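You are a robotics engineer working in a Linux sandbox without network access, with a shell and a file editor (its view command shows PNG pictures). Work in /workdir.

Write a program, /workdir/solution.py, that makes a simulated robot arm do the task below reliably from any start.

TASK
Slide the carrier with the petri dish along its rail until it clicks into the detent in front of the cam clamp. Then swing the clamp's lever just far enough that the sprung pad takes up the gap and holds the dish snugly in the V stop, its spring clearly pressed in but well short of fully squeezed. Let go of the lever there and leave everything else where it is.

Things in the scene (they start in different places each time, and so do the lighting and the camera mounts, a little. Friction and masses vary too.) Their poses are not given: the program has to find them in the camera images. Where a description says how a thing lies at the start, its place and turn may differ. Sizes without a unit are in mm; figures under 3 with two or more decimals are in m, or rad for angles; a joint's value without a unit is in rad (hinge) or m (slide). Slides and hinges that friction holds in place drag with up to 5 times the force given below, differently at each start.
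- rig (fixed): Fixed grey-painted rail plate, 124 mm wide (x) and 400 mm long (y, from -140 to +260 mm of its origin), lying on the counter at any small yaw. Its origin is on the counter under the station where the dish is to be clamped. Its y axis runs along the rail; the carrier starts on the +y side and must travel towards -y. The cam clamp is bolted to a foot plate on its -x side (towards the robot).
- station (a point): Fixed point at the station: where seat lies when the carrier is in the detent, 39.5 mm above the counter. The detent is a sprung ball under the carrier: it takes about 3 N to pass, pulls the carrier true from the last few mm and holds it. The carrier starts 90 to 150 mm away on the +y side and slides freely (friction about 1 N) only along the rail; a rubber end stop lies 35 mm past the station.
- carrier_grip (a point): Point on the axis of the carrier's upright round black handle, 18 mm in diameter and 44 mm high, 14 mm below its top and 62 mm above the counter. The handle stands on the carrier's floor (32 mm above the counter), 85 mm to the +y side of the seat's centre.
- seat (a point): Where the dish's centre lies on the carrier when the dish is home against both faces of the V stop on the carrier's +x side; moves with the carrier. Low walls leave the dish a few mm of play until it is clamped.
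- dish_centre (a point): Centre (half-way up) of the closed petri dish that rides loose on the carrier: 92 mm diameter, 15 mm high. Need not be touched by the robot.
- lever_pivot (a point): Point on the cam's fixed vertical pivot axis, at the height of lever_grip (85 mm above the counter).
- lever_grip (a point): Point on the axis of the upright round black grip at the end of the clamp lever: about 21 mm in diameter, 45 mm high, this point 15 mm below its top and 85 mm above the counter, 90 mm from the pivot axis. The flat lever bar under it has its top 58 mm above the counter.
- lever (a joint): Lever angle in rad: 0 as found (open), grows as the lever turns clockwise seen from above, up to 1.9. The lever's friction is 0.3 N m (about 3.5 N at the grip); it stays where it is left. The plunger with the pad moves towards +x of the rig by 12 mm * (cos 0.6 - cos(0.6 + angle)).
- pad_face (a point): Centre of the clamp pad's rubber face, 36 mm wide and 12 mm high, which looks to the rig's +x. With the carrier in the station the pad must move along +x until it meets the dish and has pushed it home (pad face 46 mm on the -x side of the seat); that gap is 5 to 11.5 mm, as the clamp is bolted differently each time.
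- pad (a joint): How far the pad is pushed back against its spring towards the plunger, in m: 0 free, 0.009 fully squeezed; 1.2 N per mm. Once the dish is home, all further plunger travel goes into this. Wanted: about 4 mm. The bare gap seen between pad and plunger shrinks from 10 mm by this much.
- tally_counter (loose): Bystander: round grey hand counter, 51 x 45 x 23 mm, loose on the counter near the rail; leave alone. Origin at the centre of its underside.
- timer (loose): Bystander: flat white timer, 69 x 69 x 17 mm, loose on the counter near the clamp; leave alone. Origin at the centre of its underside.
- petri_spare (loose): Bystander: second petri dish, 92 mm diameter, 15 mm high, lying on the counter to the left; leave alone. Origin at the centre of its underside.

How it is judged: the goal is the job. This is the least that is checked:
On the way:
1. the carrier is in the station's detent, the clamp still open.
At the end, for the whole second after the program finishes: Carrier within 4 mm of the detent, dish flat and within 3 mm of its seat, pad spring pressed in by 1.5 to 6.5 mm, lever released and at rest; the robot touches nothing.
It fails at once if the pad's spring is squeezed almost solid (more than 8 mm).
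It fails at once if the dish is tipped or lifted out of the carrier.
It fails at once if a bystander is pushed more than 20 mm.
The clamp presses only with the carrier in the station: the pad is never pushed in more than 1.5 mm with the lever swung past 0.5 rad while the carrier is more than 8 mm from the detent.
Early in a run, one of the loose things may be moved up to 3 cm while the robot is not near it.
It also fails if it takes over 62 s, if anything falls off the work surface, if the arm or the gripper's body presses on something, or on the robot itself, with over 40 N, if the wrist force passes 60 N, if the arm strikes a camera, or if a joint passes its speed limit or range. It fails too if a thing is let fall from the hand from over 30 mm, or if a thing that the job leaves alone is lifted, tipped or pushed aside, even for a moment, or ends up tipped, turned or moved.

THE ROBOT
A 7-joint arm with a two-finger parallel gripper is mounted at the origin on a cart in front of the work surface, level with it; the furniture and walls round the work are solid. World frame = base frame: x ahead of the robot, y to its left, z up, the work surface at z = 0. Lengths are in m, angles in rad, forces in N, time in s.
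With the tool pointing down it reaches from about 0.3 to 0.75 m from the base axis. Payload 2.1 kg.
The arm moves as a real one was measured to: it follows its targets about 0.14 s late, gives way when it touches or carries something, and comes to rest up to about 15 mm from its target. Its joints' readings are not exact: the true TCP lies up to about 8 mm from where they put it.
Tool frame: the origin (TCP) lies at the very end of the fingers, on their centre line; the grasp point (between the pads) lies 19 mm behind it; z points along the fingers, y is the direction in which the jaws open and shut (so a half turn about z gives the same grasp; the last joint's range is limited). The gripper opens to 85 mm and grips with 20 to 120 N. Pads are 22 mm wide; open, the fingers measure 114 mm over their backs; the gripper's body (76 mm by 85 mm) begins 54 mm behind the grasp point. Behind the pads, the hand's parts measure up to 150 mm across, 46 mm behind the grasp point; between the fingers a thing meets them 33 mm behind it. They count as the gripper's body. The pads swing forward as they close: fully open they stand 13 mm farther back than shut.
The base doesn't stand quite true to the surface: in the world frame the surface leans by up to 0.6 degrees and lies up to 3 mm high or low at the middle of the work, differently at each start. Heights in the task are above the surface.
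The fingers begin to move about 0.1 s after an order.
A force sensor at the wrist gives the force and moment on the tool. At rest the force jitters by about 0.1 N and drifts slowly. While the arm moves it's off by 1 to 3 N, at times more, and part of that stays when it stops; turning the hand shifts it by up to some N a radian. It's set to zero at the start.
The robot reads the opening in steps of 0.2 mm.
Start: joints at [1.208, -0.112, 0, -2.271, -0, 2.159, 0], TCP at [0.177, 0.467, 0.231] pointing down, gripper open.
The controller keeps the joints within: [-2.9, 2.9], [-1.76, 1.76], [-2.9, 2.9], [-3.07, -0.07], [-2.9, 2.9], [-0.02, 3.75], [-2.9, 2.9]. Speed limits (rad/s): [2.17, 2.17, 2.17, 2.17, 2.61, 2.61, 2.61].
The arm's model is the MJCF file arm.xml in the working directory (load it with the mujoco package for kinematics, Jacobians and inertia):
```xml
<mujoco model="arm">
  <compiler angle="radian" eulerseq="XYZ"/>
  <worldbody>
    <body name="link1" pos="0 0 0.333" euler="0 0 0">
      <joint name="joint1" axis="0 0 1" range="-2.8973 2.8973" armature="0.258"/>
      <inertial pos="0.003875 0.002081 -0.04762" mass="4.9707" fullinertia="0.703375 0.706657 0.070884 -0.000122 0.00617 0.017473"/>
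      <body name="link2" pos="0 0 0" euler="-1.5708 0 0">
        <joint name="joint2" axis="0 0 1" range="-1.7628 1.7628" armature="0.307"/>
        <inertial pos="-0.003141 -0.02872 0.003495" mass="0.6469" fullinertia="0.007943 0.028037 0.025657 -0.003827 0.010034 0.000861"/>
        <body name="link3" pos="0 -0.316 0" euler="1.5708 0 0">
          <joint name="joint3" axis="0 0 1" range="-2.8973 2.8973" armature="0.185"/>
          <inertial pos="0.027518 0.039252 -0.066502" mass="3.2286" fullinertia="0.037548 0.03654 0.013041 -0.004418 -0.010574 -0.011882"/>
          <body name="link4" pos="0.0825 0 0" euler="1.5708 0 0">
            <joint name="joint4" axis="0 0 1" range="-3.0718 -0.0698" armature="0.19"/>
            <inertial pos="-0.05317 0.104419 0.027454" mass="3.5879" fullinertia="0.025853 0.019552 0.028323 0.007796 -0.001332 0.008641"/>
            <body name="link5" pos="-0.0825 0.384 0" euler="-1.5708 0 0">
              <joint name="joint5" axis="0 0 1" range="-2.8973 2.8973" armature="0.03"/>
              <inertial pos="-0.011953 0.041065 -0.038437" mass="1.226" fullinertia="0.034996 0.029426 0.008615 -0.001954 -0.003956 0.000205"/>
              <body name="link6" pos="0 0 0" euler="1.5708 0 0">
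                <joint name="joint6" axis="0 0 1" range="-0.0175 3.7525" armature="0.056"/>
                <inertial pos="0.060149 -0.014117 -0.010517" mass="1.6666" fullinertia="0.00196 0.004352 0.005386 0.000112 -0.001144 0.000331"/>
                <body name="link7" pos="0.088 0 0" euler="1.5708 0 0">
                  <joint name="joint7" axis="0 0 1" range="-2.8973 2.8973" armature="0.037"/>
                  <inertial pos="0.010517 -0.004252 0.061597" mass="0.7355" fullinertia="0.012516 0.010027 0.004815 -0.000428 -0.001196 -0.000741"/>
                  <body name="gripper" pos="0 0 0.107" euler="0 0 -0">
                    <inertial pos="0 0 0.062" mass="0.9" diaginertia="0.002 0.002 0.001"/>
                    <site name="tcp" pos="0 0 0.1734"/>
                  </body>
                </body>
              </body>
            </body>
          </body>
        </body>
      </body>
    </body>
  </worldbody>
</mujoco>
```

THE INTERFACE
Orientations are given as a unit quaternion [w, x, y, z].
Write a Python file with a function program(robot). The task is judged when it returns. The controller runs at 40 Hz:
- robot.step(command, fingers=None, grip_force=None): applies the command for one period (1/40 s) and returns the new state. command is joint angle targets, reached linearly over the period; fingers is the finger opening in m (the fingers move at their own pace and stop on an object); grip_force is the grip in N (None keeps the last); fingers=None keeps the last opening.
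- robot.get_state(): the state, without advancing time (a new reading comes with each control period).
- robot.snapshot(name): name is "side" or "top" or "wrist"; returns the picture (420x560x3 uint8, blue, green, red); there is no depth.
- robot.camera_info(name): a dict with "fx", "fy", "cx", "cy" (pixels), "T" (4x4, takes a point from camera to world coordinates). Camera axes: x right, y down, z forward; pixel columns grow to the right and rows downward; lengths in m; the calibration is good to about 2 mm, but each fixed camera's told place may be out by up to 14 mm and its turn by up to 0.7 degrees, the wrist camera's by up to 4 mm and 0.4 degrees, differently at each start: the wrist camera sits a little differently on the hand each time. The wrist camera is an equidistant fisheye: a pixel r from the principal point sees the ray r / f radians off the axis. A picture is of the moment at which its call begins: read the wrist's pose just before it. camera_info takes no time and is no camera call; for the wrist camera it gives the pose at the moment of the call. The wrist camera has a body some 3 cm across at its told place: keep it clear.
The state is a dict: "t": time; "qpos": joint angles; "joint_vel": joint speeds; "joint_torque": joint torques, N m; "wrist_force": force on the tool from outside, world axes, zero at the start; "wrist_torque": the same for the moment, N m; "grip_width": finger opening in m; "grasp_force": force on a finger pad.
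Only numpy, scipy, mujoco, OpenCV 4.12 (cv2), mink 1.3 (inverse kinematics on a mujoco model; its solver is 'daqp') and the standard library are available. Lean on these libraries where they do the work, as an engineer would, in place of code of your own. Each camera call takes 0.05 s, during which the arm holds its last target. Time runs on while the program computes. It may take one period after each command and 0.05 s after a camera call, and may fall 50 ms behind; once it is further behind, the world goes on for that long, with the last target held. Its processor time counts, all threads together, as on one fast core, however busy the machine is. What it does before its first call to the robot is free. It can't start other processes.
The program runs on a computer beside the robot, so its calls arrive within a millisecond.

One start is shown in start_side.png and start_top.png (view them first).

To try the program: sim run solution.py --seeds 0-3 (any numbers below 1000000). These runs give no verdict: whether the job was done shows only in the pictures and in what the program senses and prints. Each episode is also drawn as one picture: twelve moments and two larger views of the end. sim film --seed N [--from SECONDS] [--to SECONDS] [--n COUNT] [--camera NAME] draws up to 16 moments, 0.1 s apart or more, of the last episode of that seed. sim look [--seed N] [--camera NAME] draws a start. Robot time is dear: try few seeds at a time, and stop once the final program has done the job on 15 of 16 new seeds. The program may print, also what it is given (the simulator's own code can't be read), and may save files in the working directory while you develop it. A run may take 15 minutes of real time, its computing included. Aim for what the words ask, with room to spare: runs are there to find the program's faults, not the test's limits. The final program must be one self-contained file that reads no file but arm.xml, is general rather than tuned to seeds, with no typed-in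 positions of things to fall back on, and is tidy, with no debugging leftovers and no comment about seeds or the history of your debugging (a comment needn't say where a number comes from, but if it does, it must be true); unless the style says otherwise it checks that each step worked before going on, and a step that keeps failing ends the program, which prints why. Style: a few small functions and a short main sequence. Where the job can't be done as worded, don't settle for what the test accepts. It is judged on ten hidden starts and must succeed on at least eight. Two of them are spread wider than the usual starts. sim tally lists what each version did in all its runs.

View /workdir/start_side.png

View /workdir/start_top.png

```bash
cd /workdir; ls -la; sim --help; nproc; python -V
```

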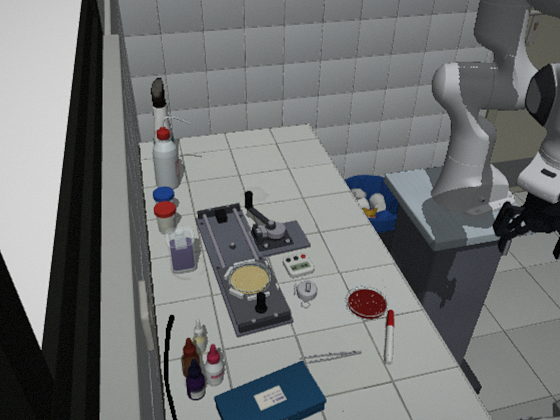

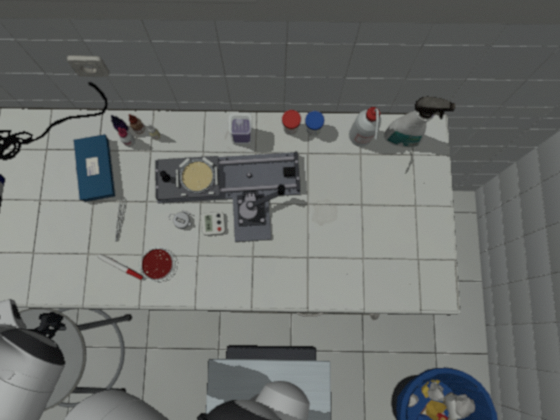

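```text
total 680
drwxr-xr-x  3 agent agent   4096 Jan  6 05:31 .
drwxr-xr-x 23 root  root    4096 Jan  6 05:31 ..
-rw-r--r--  1 agent agent   2528 Jan  1  1970 arm.xml
drwxr-xr-x  2 agent agent   4096 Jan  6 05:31 pics
-rw-r--r--  1 agent agent 386119 Jan  1  1970 start_side.png
-rw-r--r--  1 agent agent 287444 Jan  1  1970 start_top.png
usage: sim [-h] {run,look,film,tally} ...

positional arguments:
  {run,look,film,tally}

options:
  -h, --help            show this help message and exit
4
Python 3.13.15
```

```bash
cd /workdir; sim run --help; sim look --help; sim film --help; ls pics; for s in 1 2 3 4 5 6; do sim look --seed $s --camera top; done; sim look --seed 1 --camera wrist
```

```text
usage: sim run [-h] [--seeds SEEDS] [--film] program

positional arguments:
  program

options:
  -h, --help     show this help message and exit
  --seeds SEEDS
  --film
usage: sim look [-h] [--seed SEED] [--camera CAMERA]

options:
  -h, --help       show this help message and exit
  --seed SEED
  --camera CAMERA
usage: sim film [-h] [--seed SEED] [--from START] [--to STOP] [--n N]
                [--camera CAMERA]

options:
  -h, --help       show this help message and exit
  --seed SEED
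  --from START
  --to STOP
  --n N
  --camera CAMERA
picture: /workdir/pics/look_1.png
picture: /workdir/pics/look_2.png
picture: /workdir/pics/look_3.png
picture: /workdir/pics/look_4.png
picture: /workdir/pics/look_5.png
picture: /workdir/pics/look_6.png
picture: /workdir/pics/look_7.png
```

```bash
cd /workdir; python -c "
import cv2,numpy as np
ims=[cv2.imread(f'pics/look_{i}.png') for i in range(1,8)]
print([i.shape for i in ims])
cv2.imwrite('m.png',np.vstack([np.hstack(ims[:3]),np.hstack(ims[3:6])]))
"
```

View /workdir/m.png

View /workdir/pics/look_7.png

```text
[(420, 560, 3), (420, 560, 3), (420, 560, 3), (420, 560, 3), (420, 560, 3), (420, 560, 3), (420, 560, 3)]
```

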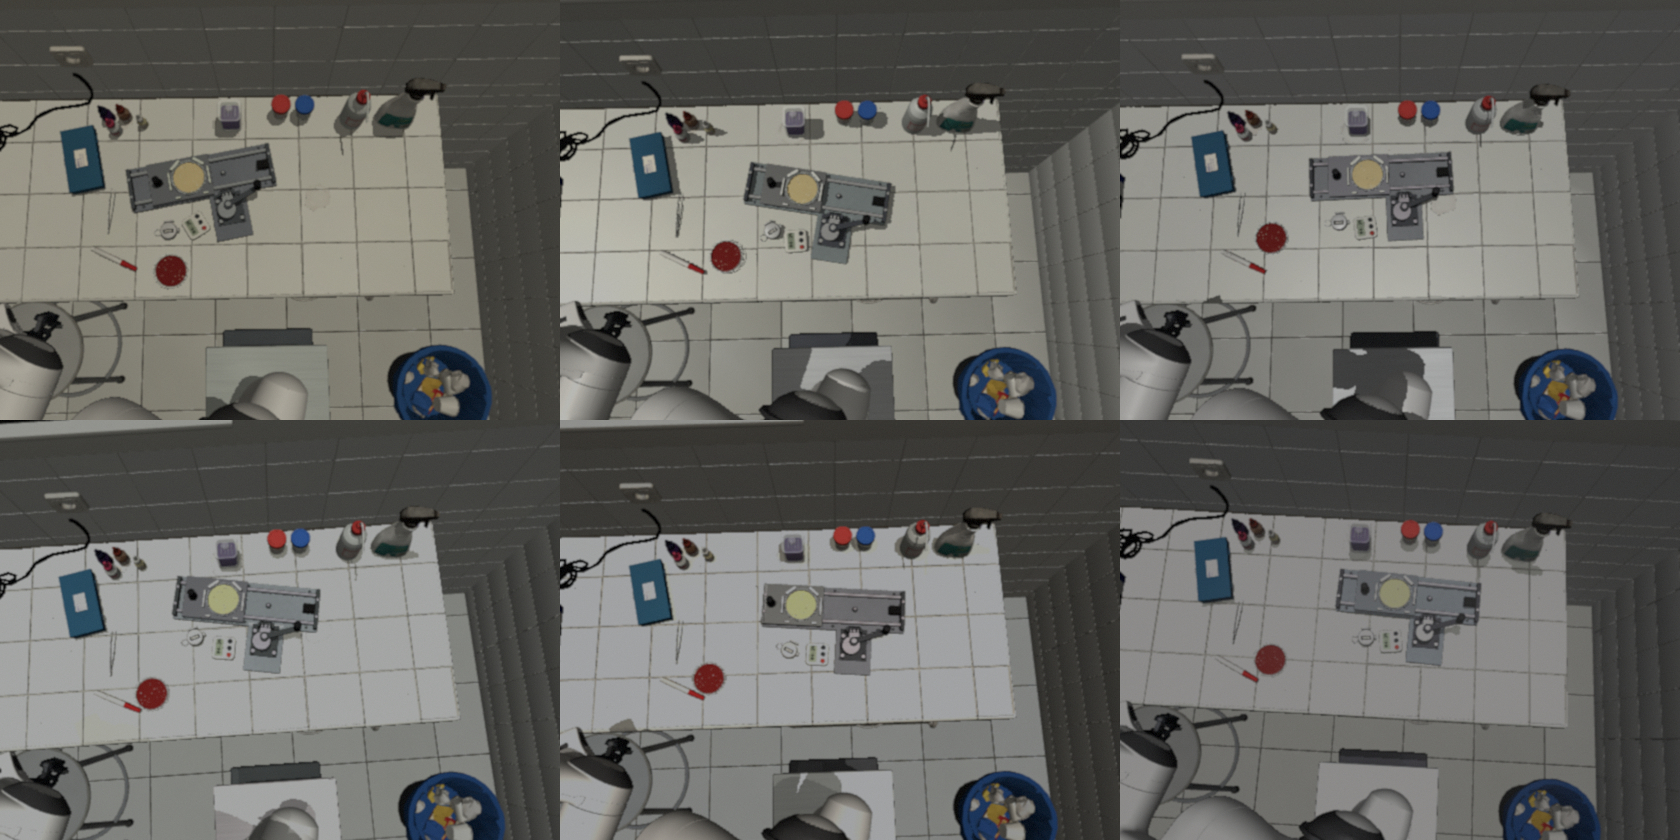

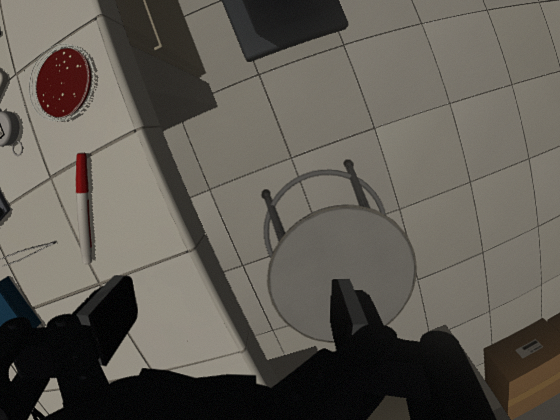

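```bash
cd /workdir; mkdir -p d; cat > s0.py <<'E'
import numpy as np, mujoco
np.set_printoptions(precision=4,suppress=True)
def program(robot):
    m=mujoco.MjModel.from_xml_path('arm.xml');d=mujoco.MjData(m)
    s=robot.get_state();print(s)
    d.qpos[:]=s['qpos'];mujoco.mj_kinematics(m,d)
    T=np.eye(4);T[:3,:3]=d.site_xmat[0].reshape(3,3);T[:3,3]=d.site_xpos[0];print(T)
    for n in ['top','side','wrist']:
        c=robot.camera_info(n);print(n,c)
    print(np.linalg.inv(T)@np.array(c['T']))
E
sim run s0.py --seeds 1
```

```text
seed 1: ran (1.3 s)
  peaks (forces smoothed over 0.04 s; joint_speed as a share of its limit): {'wrist_N': 0.03, 'joint_speed': 0.0}
  printed:
    {'t': 0.0, 'qpos': array([ 1.208 , -0.1118,  0.    , -2.2716,  0.    ,  2.1591, -0.    ]), 'joint_vel': array([-0.0014,  0.0001,  0.0017,  0.0011,  0.001 ,  0.0012,  0.0005]), 'joint_torque': array([ -0.2249, -26.2605,  -0.311 ,  22.5575,   0.5899,   2.4973,
            -0.0524]), 'wrist_force': array([0., 0., 0.]), 'wrist_torque': array([ 0.0048, -0.011 ,  0.0033]), 'grasp_force': 0.0, 'grip_width': 0.08549799999999999}
    [[ 0.3549  0.9349 -0.0003  0.1773]
     [ 0.9349 -0.3549 -0.0007  0.4671]
     [-0.0007 -0.     -1.      0.231 ]
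     [ 0.      0.      0.      1.    ]]
    top {'fx': 503.89405361545005, 'fy': 503.89405361545005, 'cx': 273.0829152621151, 'cy': 214.1905384772017, 'T': array([[-0.0187, -0.9841,  0.1765,  0.2458],
           [-0.9998,  0.0187, -0.002 , -0.004 ],
           [-0.0013, -0.1765, -0.9843,  1.3584],
           [ 0.    ,  0.    ,  0.    ,  1.    ]])}
    side {'fx': 529.8102832458816, 'fy': 529.8102832458816, 'cx': 280.1614787996044, 'cy': 205.1141774650011, 'T': array([[-0.9616,  0.158 , -0.2246,  0.7962],
           [ 0.2746,  0.5636, -0.7791,  1.0224],
           [ 0.0035, -0.8108, -0.5853,  0.8638],
           [ 0.    ,  0.    ,  0.    ,  1.    ]])}
    wrist {'fx': 350.14045511240715, 'fy': 350.14045511240715, 'cx': 281.0029511738282, 'cy': 218.6199376311036, 'T': array([[-0.9349,  0.3411,  0.098 ,  0.1341],
           [ 0.3549,  0.8988,  0.2571,  0.4099],
           [-0.0004,  0.2751, -0.9614,  0.3726],
           [ 0.    ,  0.    ,  0.    ,  1.    ]])}
    [[ 0.      0.9612  0.2758 -0.0689]
     [-1.     -0.0001  0.0004 -0.0201]
     [ 0.0004 -0.2758  0.9612 -0.1416]
     [ 0.      0.      0.      1.    ]]
1 run
```

```bash
cd /workdir; cat > s1.py <<'E'
import numpy as np, mujoco, cv2, pickle, time
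from scipy.spatial.transform import Rotation as Rot
np.set_printoptions(precision=4,suppress=True)
m=mujoco.MjModel.from_xml_path('arm.xml');d=mujoco.MjData(m)
def fk(q):
    d.qpos[:]=q;mujoco.mj_kinematics(m,d);mujoco.mj_comPos(m,d)
    return d.site_xpos[0].copy(),d.site_xmat[0].reshape(3,3).copy()
def down(y):
    c,s=np.cos(y),np.sin(y);return np.array([[c,s,0],[s,-c,0],[0,0,-1.]])
def ik(p,R,q):
    q=q.copy();J=np.zeros((6,7))
    for i in range(50):
        a,B=fk(q);e=np.r_[p-a,Rot.from_matrix(R@B.T).as_rotvec()]
        mujoco.mj_jacSite(m,d,J[:3],J[3:],0);J[:,2]=0
        q+=np.clip(J.T@np.linalg.solve(J@J.T+1e-4*np.eye(6),e),-.3,.3)
    return q
def program(robot):
    out=[]
    def snap(n):
        s=robot.get_state();c=robot.camera_info(n);out.append((n,c,robot.snapshot(n),s))
    snap('top');snap('side')
    q=robot.get_state()['qpos']
    for p,y,T in [((.5,.05,.22),0,2.5),((.52,0.05,.15),0,1.2),((.56,.2,.13),0,1.2),((.56,0.0,.13),0,1.5),((.50,-.05,.13),0,1.2),((.56,0.0,.12),.8,1.2)]:
        q1=ik(np.array(p),down(y),q);n=int(T*40)
        for i in range(1,n+1):
            u=i/n;robot.step(q+(q1-q)*(10*u**3-15*u**4+6*u**5))
        q=q1
        for i in range(40):
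            s=robot.step(q)
            if i in(5,10,20,39):print(i,(fk(s['qpos'])[0]-p)*1e3,s['qpos']-q,s['wrist_force'])
        snap('wrist')
    pickle.dump(out,open(f'd/s1_{time.time():.0f}.pkl','wb'))
E
sim run s1.py --seeds 1-2; ls d
```

```text
seed 1: ran (16.5 s)
  peaks (forces smoothed over 0.04 s; joint_speed as a share of its limit): {'wrist_N': 1.23, 'joint_speed': 0.39}
  printed:
    5 [-1.9386 -1.6467  1.0227] [ 0.0084  0.0003 -0.0115  0.0058  0.     -0.0163 -0.0215] [-0.8419  0.1819 -0.0516]
    10 [-1.9387 -1.6477  1.0232] [ 0.0084  0.0003 -0.0115  0.0058  0.     -0.0163 -0.0206] [-1.0635  0.3932 -0.1537]
    20 [-1.9373 -1.6479  1.0235] [ 0.0084  0.0003 -0.0115  0.0058  0.     -0.0163 -0.0203] [-1.2702  0.2417  0.0754]
    39 [-1.9392 -1.6462  1.0227] [ 0.0084  0.0003 -0.0115  0.0058  0.     -0.0163 -0.0203] [-1.0537  0.3046 -0.2751]
    5 [-2.9955 -0.4257 -2.2853] [ 0.0115  0.0036 -0.0115  0.0011  0.     -0.0104 -0.0165] [-1.1331 -0.3161  0.0749]
    10 [-2.8927 -0.416  -2.254 ] [ 0.0115  0.0036 -0.0115  0.0011  0.     -0.01   -0.0165] [-0.9617 -0.0963  0.3175]
    20 [-2.8682 -0.4118 -2.2465] [ 0.0115  0.0036 -0.0115  0.0011  0.     -0.01   -0.0165] [-1.0759 -0.1187 -0.036 ]
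    39 [-2.869  -0.4121 -2.2476] [ 0.0115  0.0036 -0.0115  0.0011  0.     -0.0099 -0.0165] [-1.0239  0.1229  0.233 ]
    5 [-2.898  -1.5516 -3.9338] [-0.0039 -0.0063  0.0029 -0.0231  0.      0.0237 -0.0189] [-1.1356 -0.0903 -0.165 ]
    10 [-2.3581 -1.3634 -3.4394] [-0.0039 -0.0062  0.0029 -0.0217  0.      0.0234 -0.0189] [-1.1944  0.0287  0.0926]
    20 [-2.2017 -1.3058 -3.2606] [-0.0039 -0.0062  0.0029 -0.0213  0.      0.0232 -0.0189] [-1.0105  0.2152 -0.0203]
    39 [-2.2072 -1.3081 -3.2624] [-0.0039 -0.0062  0.0029 -0.0213  0.      0.0232 -0.0189] [-1.1751 -0.1295  0.2465]
    5 [ 4.729  -0.7457 -6.8847] [ 0.0037  0.0334 -0.0048  0.0319  0.     -0.0151  0.0123] [-1.2928  0.0167  0.3677]
    10 [ 4.6003 -0.7481 -7.0408] [ 0.0037  0.0334 -0.0048  0.0314  0.     -0.0146  0.0122] [-1.2374  0.0994  0.2323]
    20 [ 4.6012 -0.7477 -7.0557] [ 0.0037  0.0334 -0.0048  0.0313  0.     -0.0145  0.0122] [-1.1375  0.1795  0.139 ]
    39 [ 4.604  -0.7481 -7.0546] [ 0.0037  0.0334 -0.0048  0.0313  0.     -0.0145  0.0122] [-1.1192  0.1409  0.307 ]
    5 [ 4.206   1.1097 -6.3859] [ 0.0079  0.0333 -0.0048  0.029   0.     -0.0144  0.0147] [-1.095  -0.0261  0.1609]
    10 [ 4.056   1.1251 -6.4879] [ 0.0079  0.033  -0.0048  0.0283  0.     -0.0137  0.0146] [-1.1088 -0.1279 -0.0173]
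    20 [ 4.0946  1.119  -6.4809] [ 0.0079  0.033  -0.0048  0.0283  0.     -0.0135  0.0146] [-0.933  -0.0882  0.1591]
    39 [ 4.0988  1.1196 -6.4794] [ 0.0079  0.033  -0.0048  0.0283  0.     -0.0135  0.0146] [-0.8215  0.16    0.2588]
    5 [-2.8605 -1.6476 -3.0825] [-0.004  -0.0064  0.001  -0.0212  0.      0.0232  0.0168] [-0.2422 -0.1469 -0.0409]
    10 [-2.4048 -1.6483 -2.7943] [-0.004  -0.0062  0.001  -0.0202  0.      0.0232  0.0127] [-0.1882 -0.2729 -0.1987]
    20 [-2.2744 -1.6515 -2.688 ] [-0.004  -0.0062  0.001  -0.02    0.      0.0232  0.0111] [-0.3467  0.0034 -0.3789]
    39 [-2.2768 -1.6504 -2.6899] [-0.004  -0.0062  0.001  -0.02    0.      0.0232  0.0109] [-0.5562 -0.153  -0.3091]
seed 2: ran (16.5 s)
  peaks (forces smoothed over 0.04 s; joint_speed as a share of its limit): {'wrist_N': 1.22, 'joint_speed': 0.39}
  printed:
    5 [-1.9375 -1.6465  1.0238] [ 0.0084  0.0003 -0.0115  0.0058  0.     -0.0163 -0.0215] [-0.0686 -0.05    0.0272]
    10 [-1.9365 -1.6474  1.0267] [ 0.0084  0.0003 -0.0115  0.0058  0.     -0.0163 -0.0206] [-0.2542 -0.2633 -0.0695]
    20 [-1.9377 -1.6465  1.0237] [ 0.0084  0.0003 -0.0115  0.0058  0.     -0.0163 -0.0203] [-0.286  -0.252  -0.0785]
    39 [-1.9377 -1.6475  1.0236] [ 0.0084  0.0003 -0.0115  0.0058  0.     -0.0163 -0.0203] [-0.3008 -0.2401  0.1991]
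    5 [-2.9953 -0.425  -2.2846] [ 0.0115  0.0036 -0.0115  0.0011  0.     -0.0104 -0.0165] [-0.2563 -0.1042 -0.2297]
    10 [-2.8937 -0.4141 -2.2544] [ 0.0115  0.0036 -0.0115  0.0011  0.     -0.01   -0.0165] [-0.1345 -0.419   0.0386]
    20 [-2.869  -0.4156 -2.2473] [ 0.0115  0.0036 -0.0115  0.0011  0.     -0.01   -0.0165] [-0.1894 -0.0263  0.0266]
    39 [-2.8679 -0.4148 -2.2464] [ 0.0115  0.0036 -0.0115  0.0011  0.     -0.01   -0.0165] [-0.3686 -0.5291  0.0628]
    5 [-2.898  -1.5522 -3.9352] [-0.0039 -0.0063  0.0029 -0.0231  0.      0.0237 -0.0189] [-0.6243 -0.3607 -0.3301]
    10 [-2.3586 -1.3627 -3.4408] [-0.0039 -0.0062  0.0029 -0.0217  0.      0.0235 -0.0189] [-0.4986 -0.1635 -0.0153]
    20 [-2.2012 -1.3056 -3.2591] [-0.0039 -0.0062  0.0029 -0.0213  0.      0.0232 -0.0189] [-0.66   -0.0193 -0.2066]
    39 [-2.2055 -1.3104 -3.26  ] [-0.0039 -0.0062  0.0029 -0.0213  0.      0.0232 -0.0189] [-0.4302 -0.3704  0.2149]
    5 [ 4.7274 -0.7461 -6.8865] [ 0.0037  0.0334 -0.0048  0.0319  0.     -0.0151  0.0123] [-0.091  -0.3034  0.0536]
    10 [ 4.6025 -0.7472 -7.0377] [ 0.0037  0.0334 -0.0048  0.0314  0.     -0.0146  0.0122] [-0.3643 -0.2967 -0.0268]
    20 [ 4.6016 -0.7468 -7.056 ] [ 0.0037  0.0334 -0.0048  0.0313  0.     -0.0145  0.0122] [-0.2486  0.1387 -0.0184]
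    39 [ 4.6058 -0.7493 -7.0525] [ 0.0037  0.0334 -0.0048  0.0313  0.     -0.0145  0.0122] [-0.3047 -0.2666 -0.0408]
    5 [ 4.2057  1.11   -6.3864] [ 0.0079  0.0333 -0.0048  0.029   0.     -0.0144  0.0147] [-0.1524 -0.3374  0.1594]
    10 [ 4.0568  1.1241 -6.488 ] [ 0.0079  0.033  -0.0048  0.0283  0.     -0.0137  0.0146] [-0.0584 -0.0834 -0.1182]
    20 [ 4.0956  1.1204 -6.4801] [ 0.0079  0.033  -0.0048  0.0283  0.     -0.0135  0.0146] [-0.0047 -0.0843 -0.2923]
    39 [ 4.099   1.1203 -6.4777] [ 0.0079  0.033  -0.0048  0.0283  0.     -0.0135  0.0146] [-0.1188 -0.2256 -0.0429]
    5 [-2.8594 -1.6461 -3.0808] [-0.004  -0.0064  0.001  -0.0212  0.      0.0232  0.0168] [ 0.2834  0.0647 -0.0335]
    10 [-2.404  -1.6498 -2.7934] [-0.004  -0.0062  0.001  -0.0202  0.      0.0232  0.0127] [ 0.1091 -0.3325  0.0115]
    20 [-2.2751 -1.6455 -2.6898] [-0.004  -0.0062  0.001  -0.02    0.      0.0232  0.0111] [-0.1151  0.0526 -0.2508]
    39 [-2.2742 -1.6509 -2.6879] [-0.004  -0.0062  0.0009 -0.02    0.      0.0232  0.0109] [-0.2296  0.0186  0.2785]
seed 1 drawn, picture: /workdir/pics/film_3_1.png
seed 2 drawn, picture: /workdir/pics/film_3_2.png
2 run
s1_1799213560.pkl
s1_1799213561.pkl
```

```bash
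cd /workdir; python -c "
import cv2,numpy as np,pickle,glob
for k,f in enumerate(sorted(glob.glob('d/s1_*'))):
  o=pickle.load(open(f,'rb'));ims=[x[2] for x in o[2:]]
  cv2.imwrite(f'm{k}.png',np.vstack([np.hstack(ims[:3]),np.hstack(ims[3:6])]))
  cv2.imwrite(f'z{k}.png',cv2.resize(ims[3],None,fx=3,fy=3,interpolation=cv2.INTER_CUBIC))
"
```

View /workdir/m0.png

View /workdir/m1.png

View /workdir/z1.png

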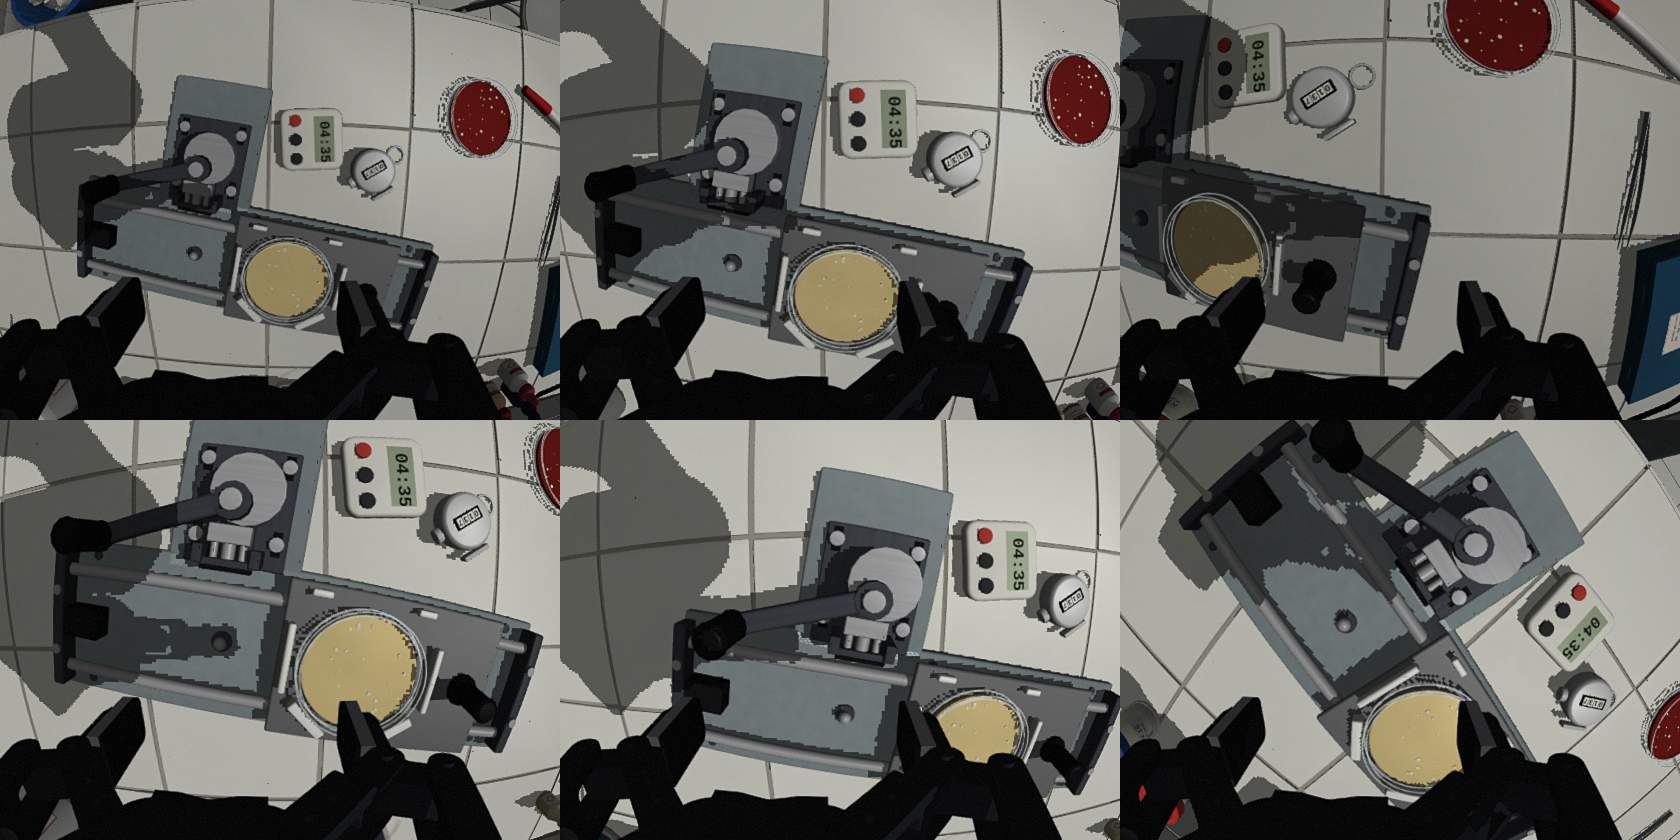

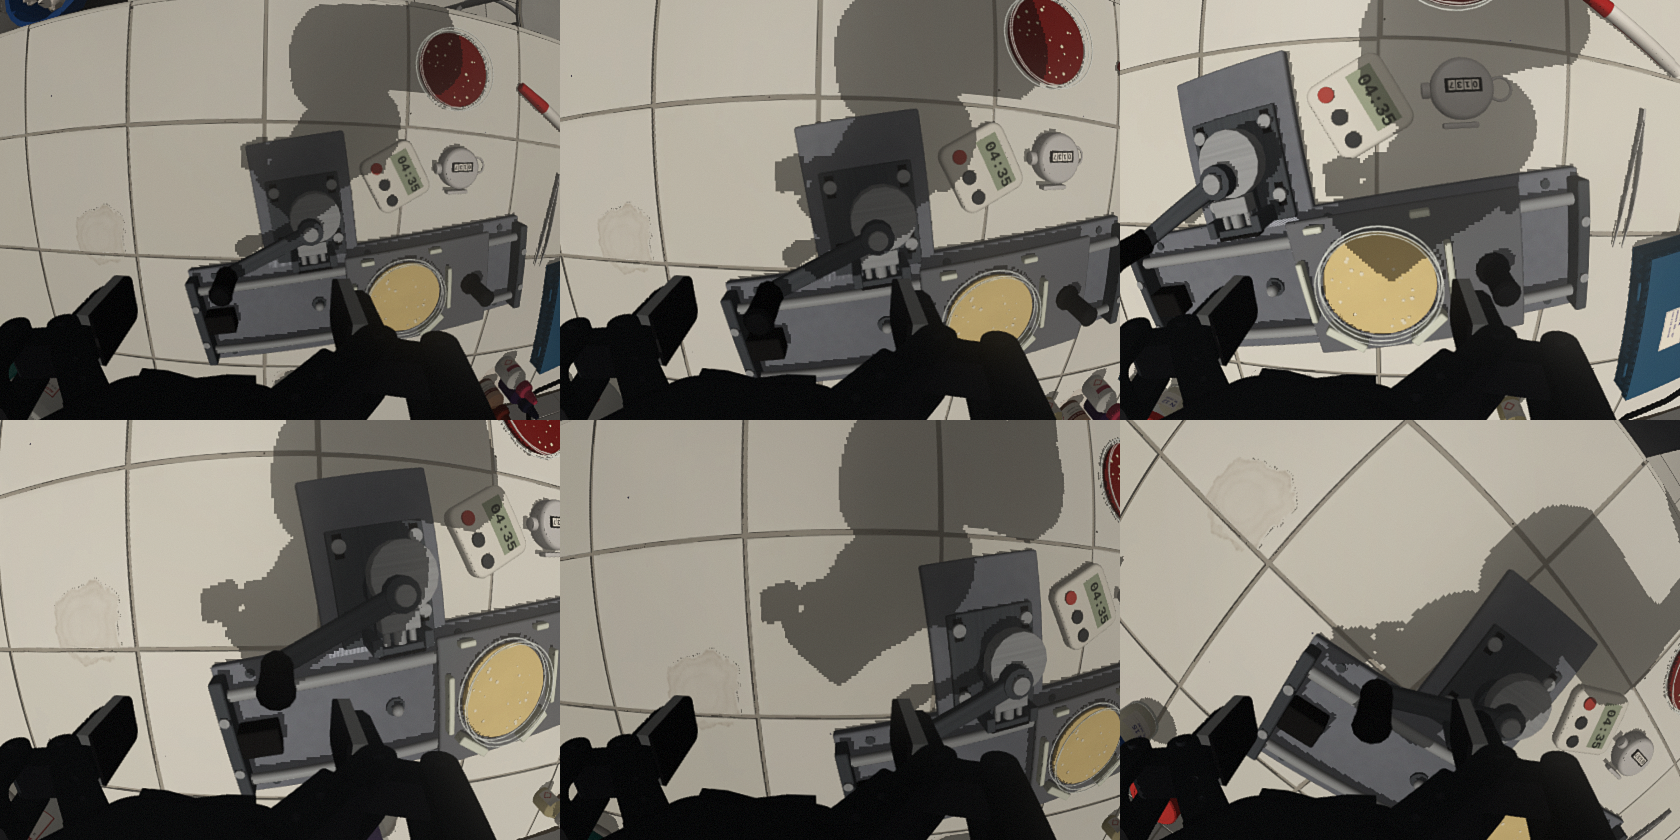

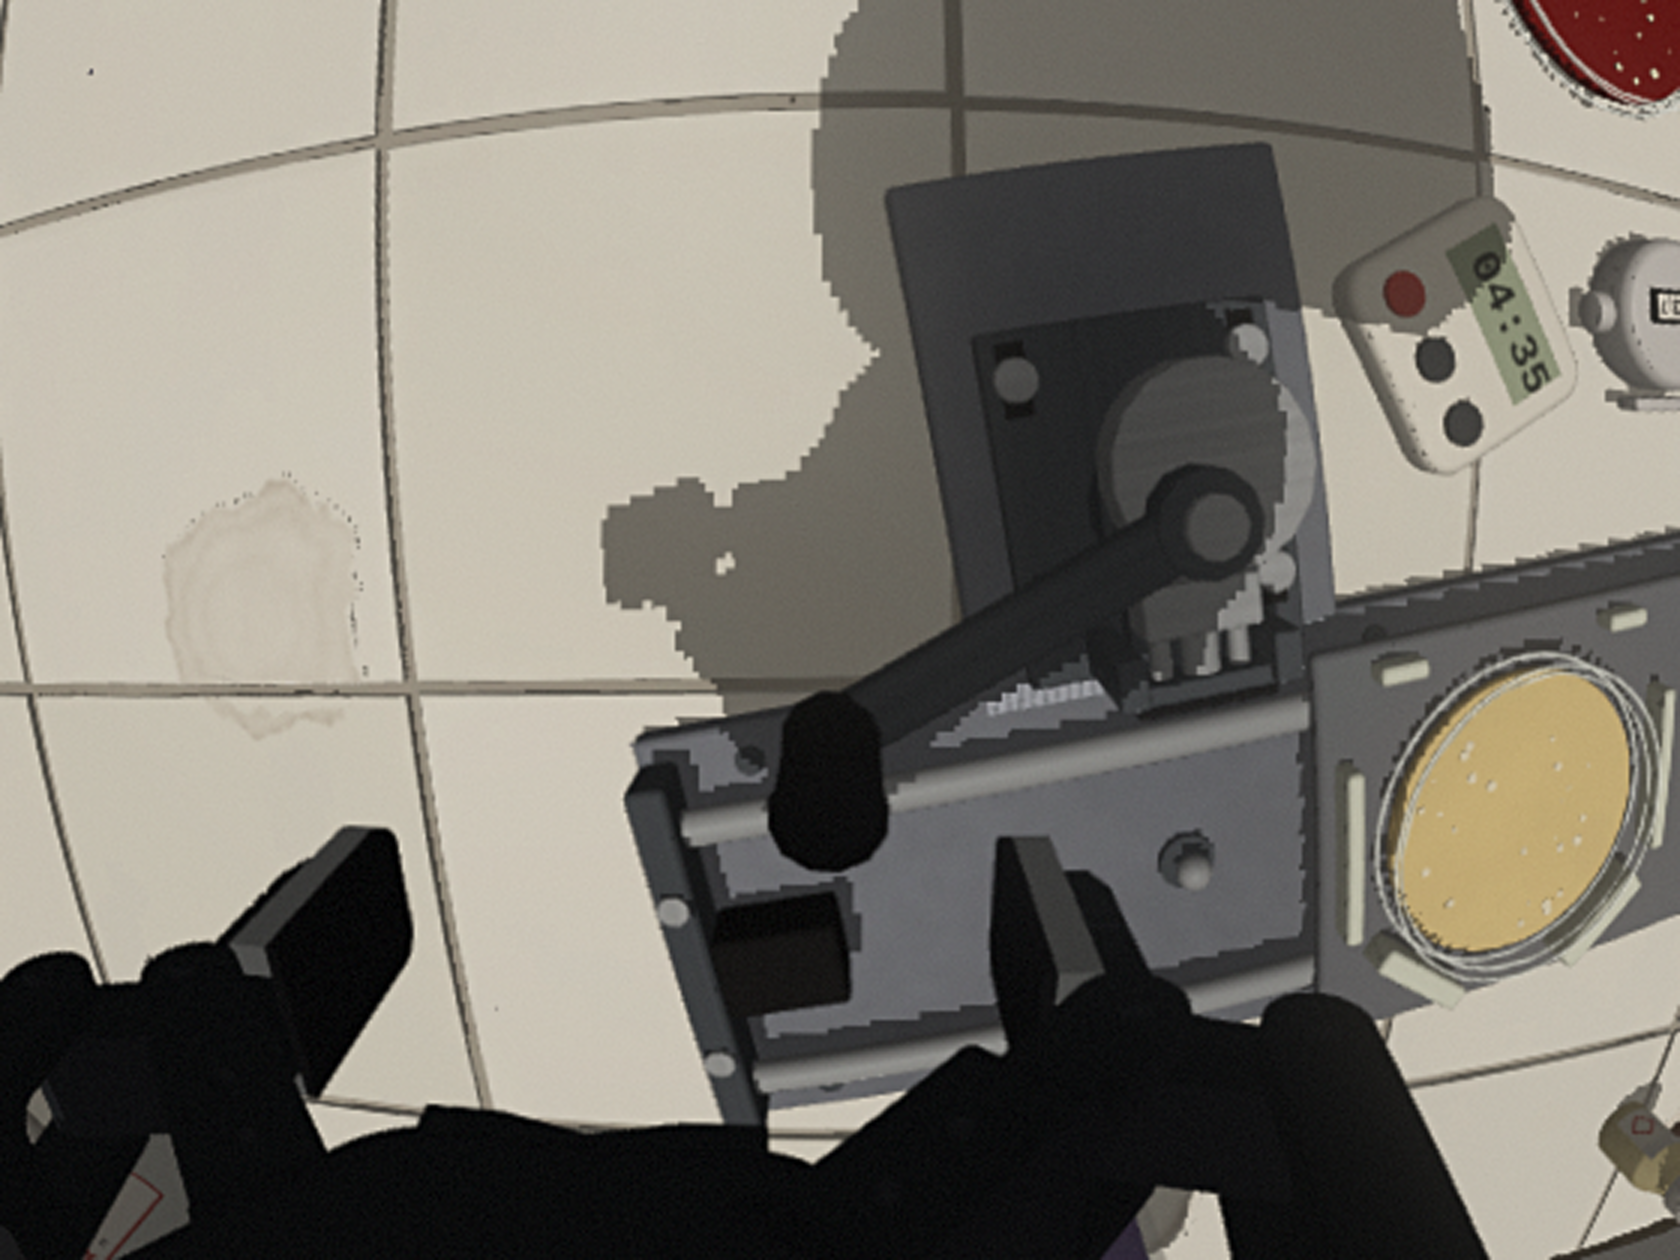

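```bash
cd /workdir; cat > u.py <<'E'
import cv2,numpy as np,pickle,glob
np.set_printoptions(precision=4,suppress=True,linewidth=160)
def proj(c,P,fish):
    T=c['T'];p=(P-T[:3,3])@T[:3,:3]
    if fish:
        r=np.hypot(p[...,0],p[...,1])+1e-12;k=np.arctan2(r,p[...,2])/r
    else:k=1/p[...,2]
    return np.stack([c['cx']+c['fx']*k*p[...,0],c['cy']+c['fy']*k*p[...,1]],-1)
def rect(o,pose,z,xr,yr,res,grid=10,gam=.6):
    # mm; rows = rig x, cols = rig y
    X,Y=np.meshgrid(np.arange(*xr,res),np.arange(*yr,res),indexing='ij')
    c,s=np.cos(pose[2]),np.sin(pose[2])
    P=np.stack([pose[0]+(c*X-s*Y)/1e3,pose[1]+(s*X+c*Y)/1e3,X*0+z/1e3],-1)
    uv=proj(o[1],P,o[0]=='wrist').astype(np.float32)
    im=cv2.remap(o[2],uv[...,0],uv[...,1],cv2.INTER_CUBIC)
    im=(255*(im/255.)**gam).astype(np.uint8)
    if grid:
      for x in range(int(np.ceil(xr[0]/grid))*grid,xr[1],grid):
        r=int((x-xr[0])/res);cv2.putText(im,str(x),(0,r+4),0,.35,(0,0,255))
        for y in range(int(np.ceil(yr[0]/grid))*grid,yr[1],grid):
            cv2.circle(im,(int((y-yr[0])/res),r),1,(0,0,255),-1)
      for y in range(int(np.ceil(yr[0]/grid))*grid,yr[1],grid):cv2.putText(im,str(y),(int((y-yr[0])/res)-8,10),0,.35,(0,0,255))
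    return im
E
python -c "
from u import *
r=[]
for k,f in enumerate(sorted(glob.glob('d/s1_*'))):
  o=pickle.load(open(f,'rb'))
  r.append(np.hstack([rect(o[i],(0,0,0),8,(300,700),(-200,350),.7,50) for i in (0,2)]))
cv2.imwrite('m.png',np.vstack(r))
"
```

View /workdir/m.png

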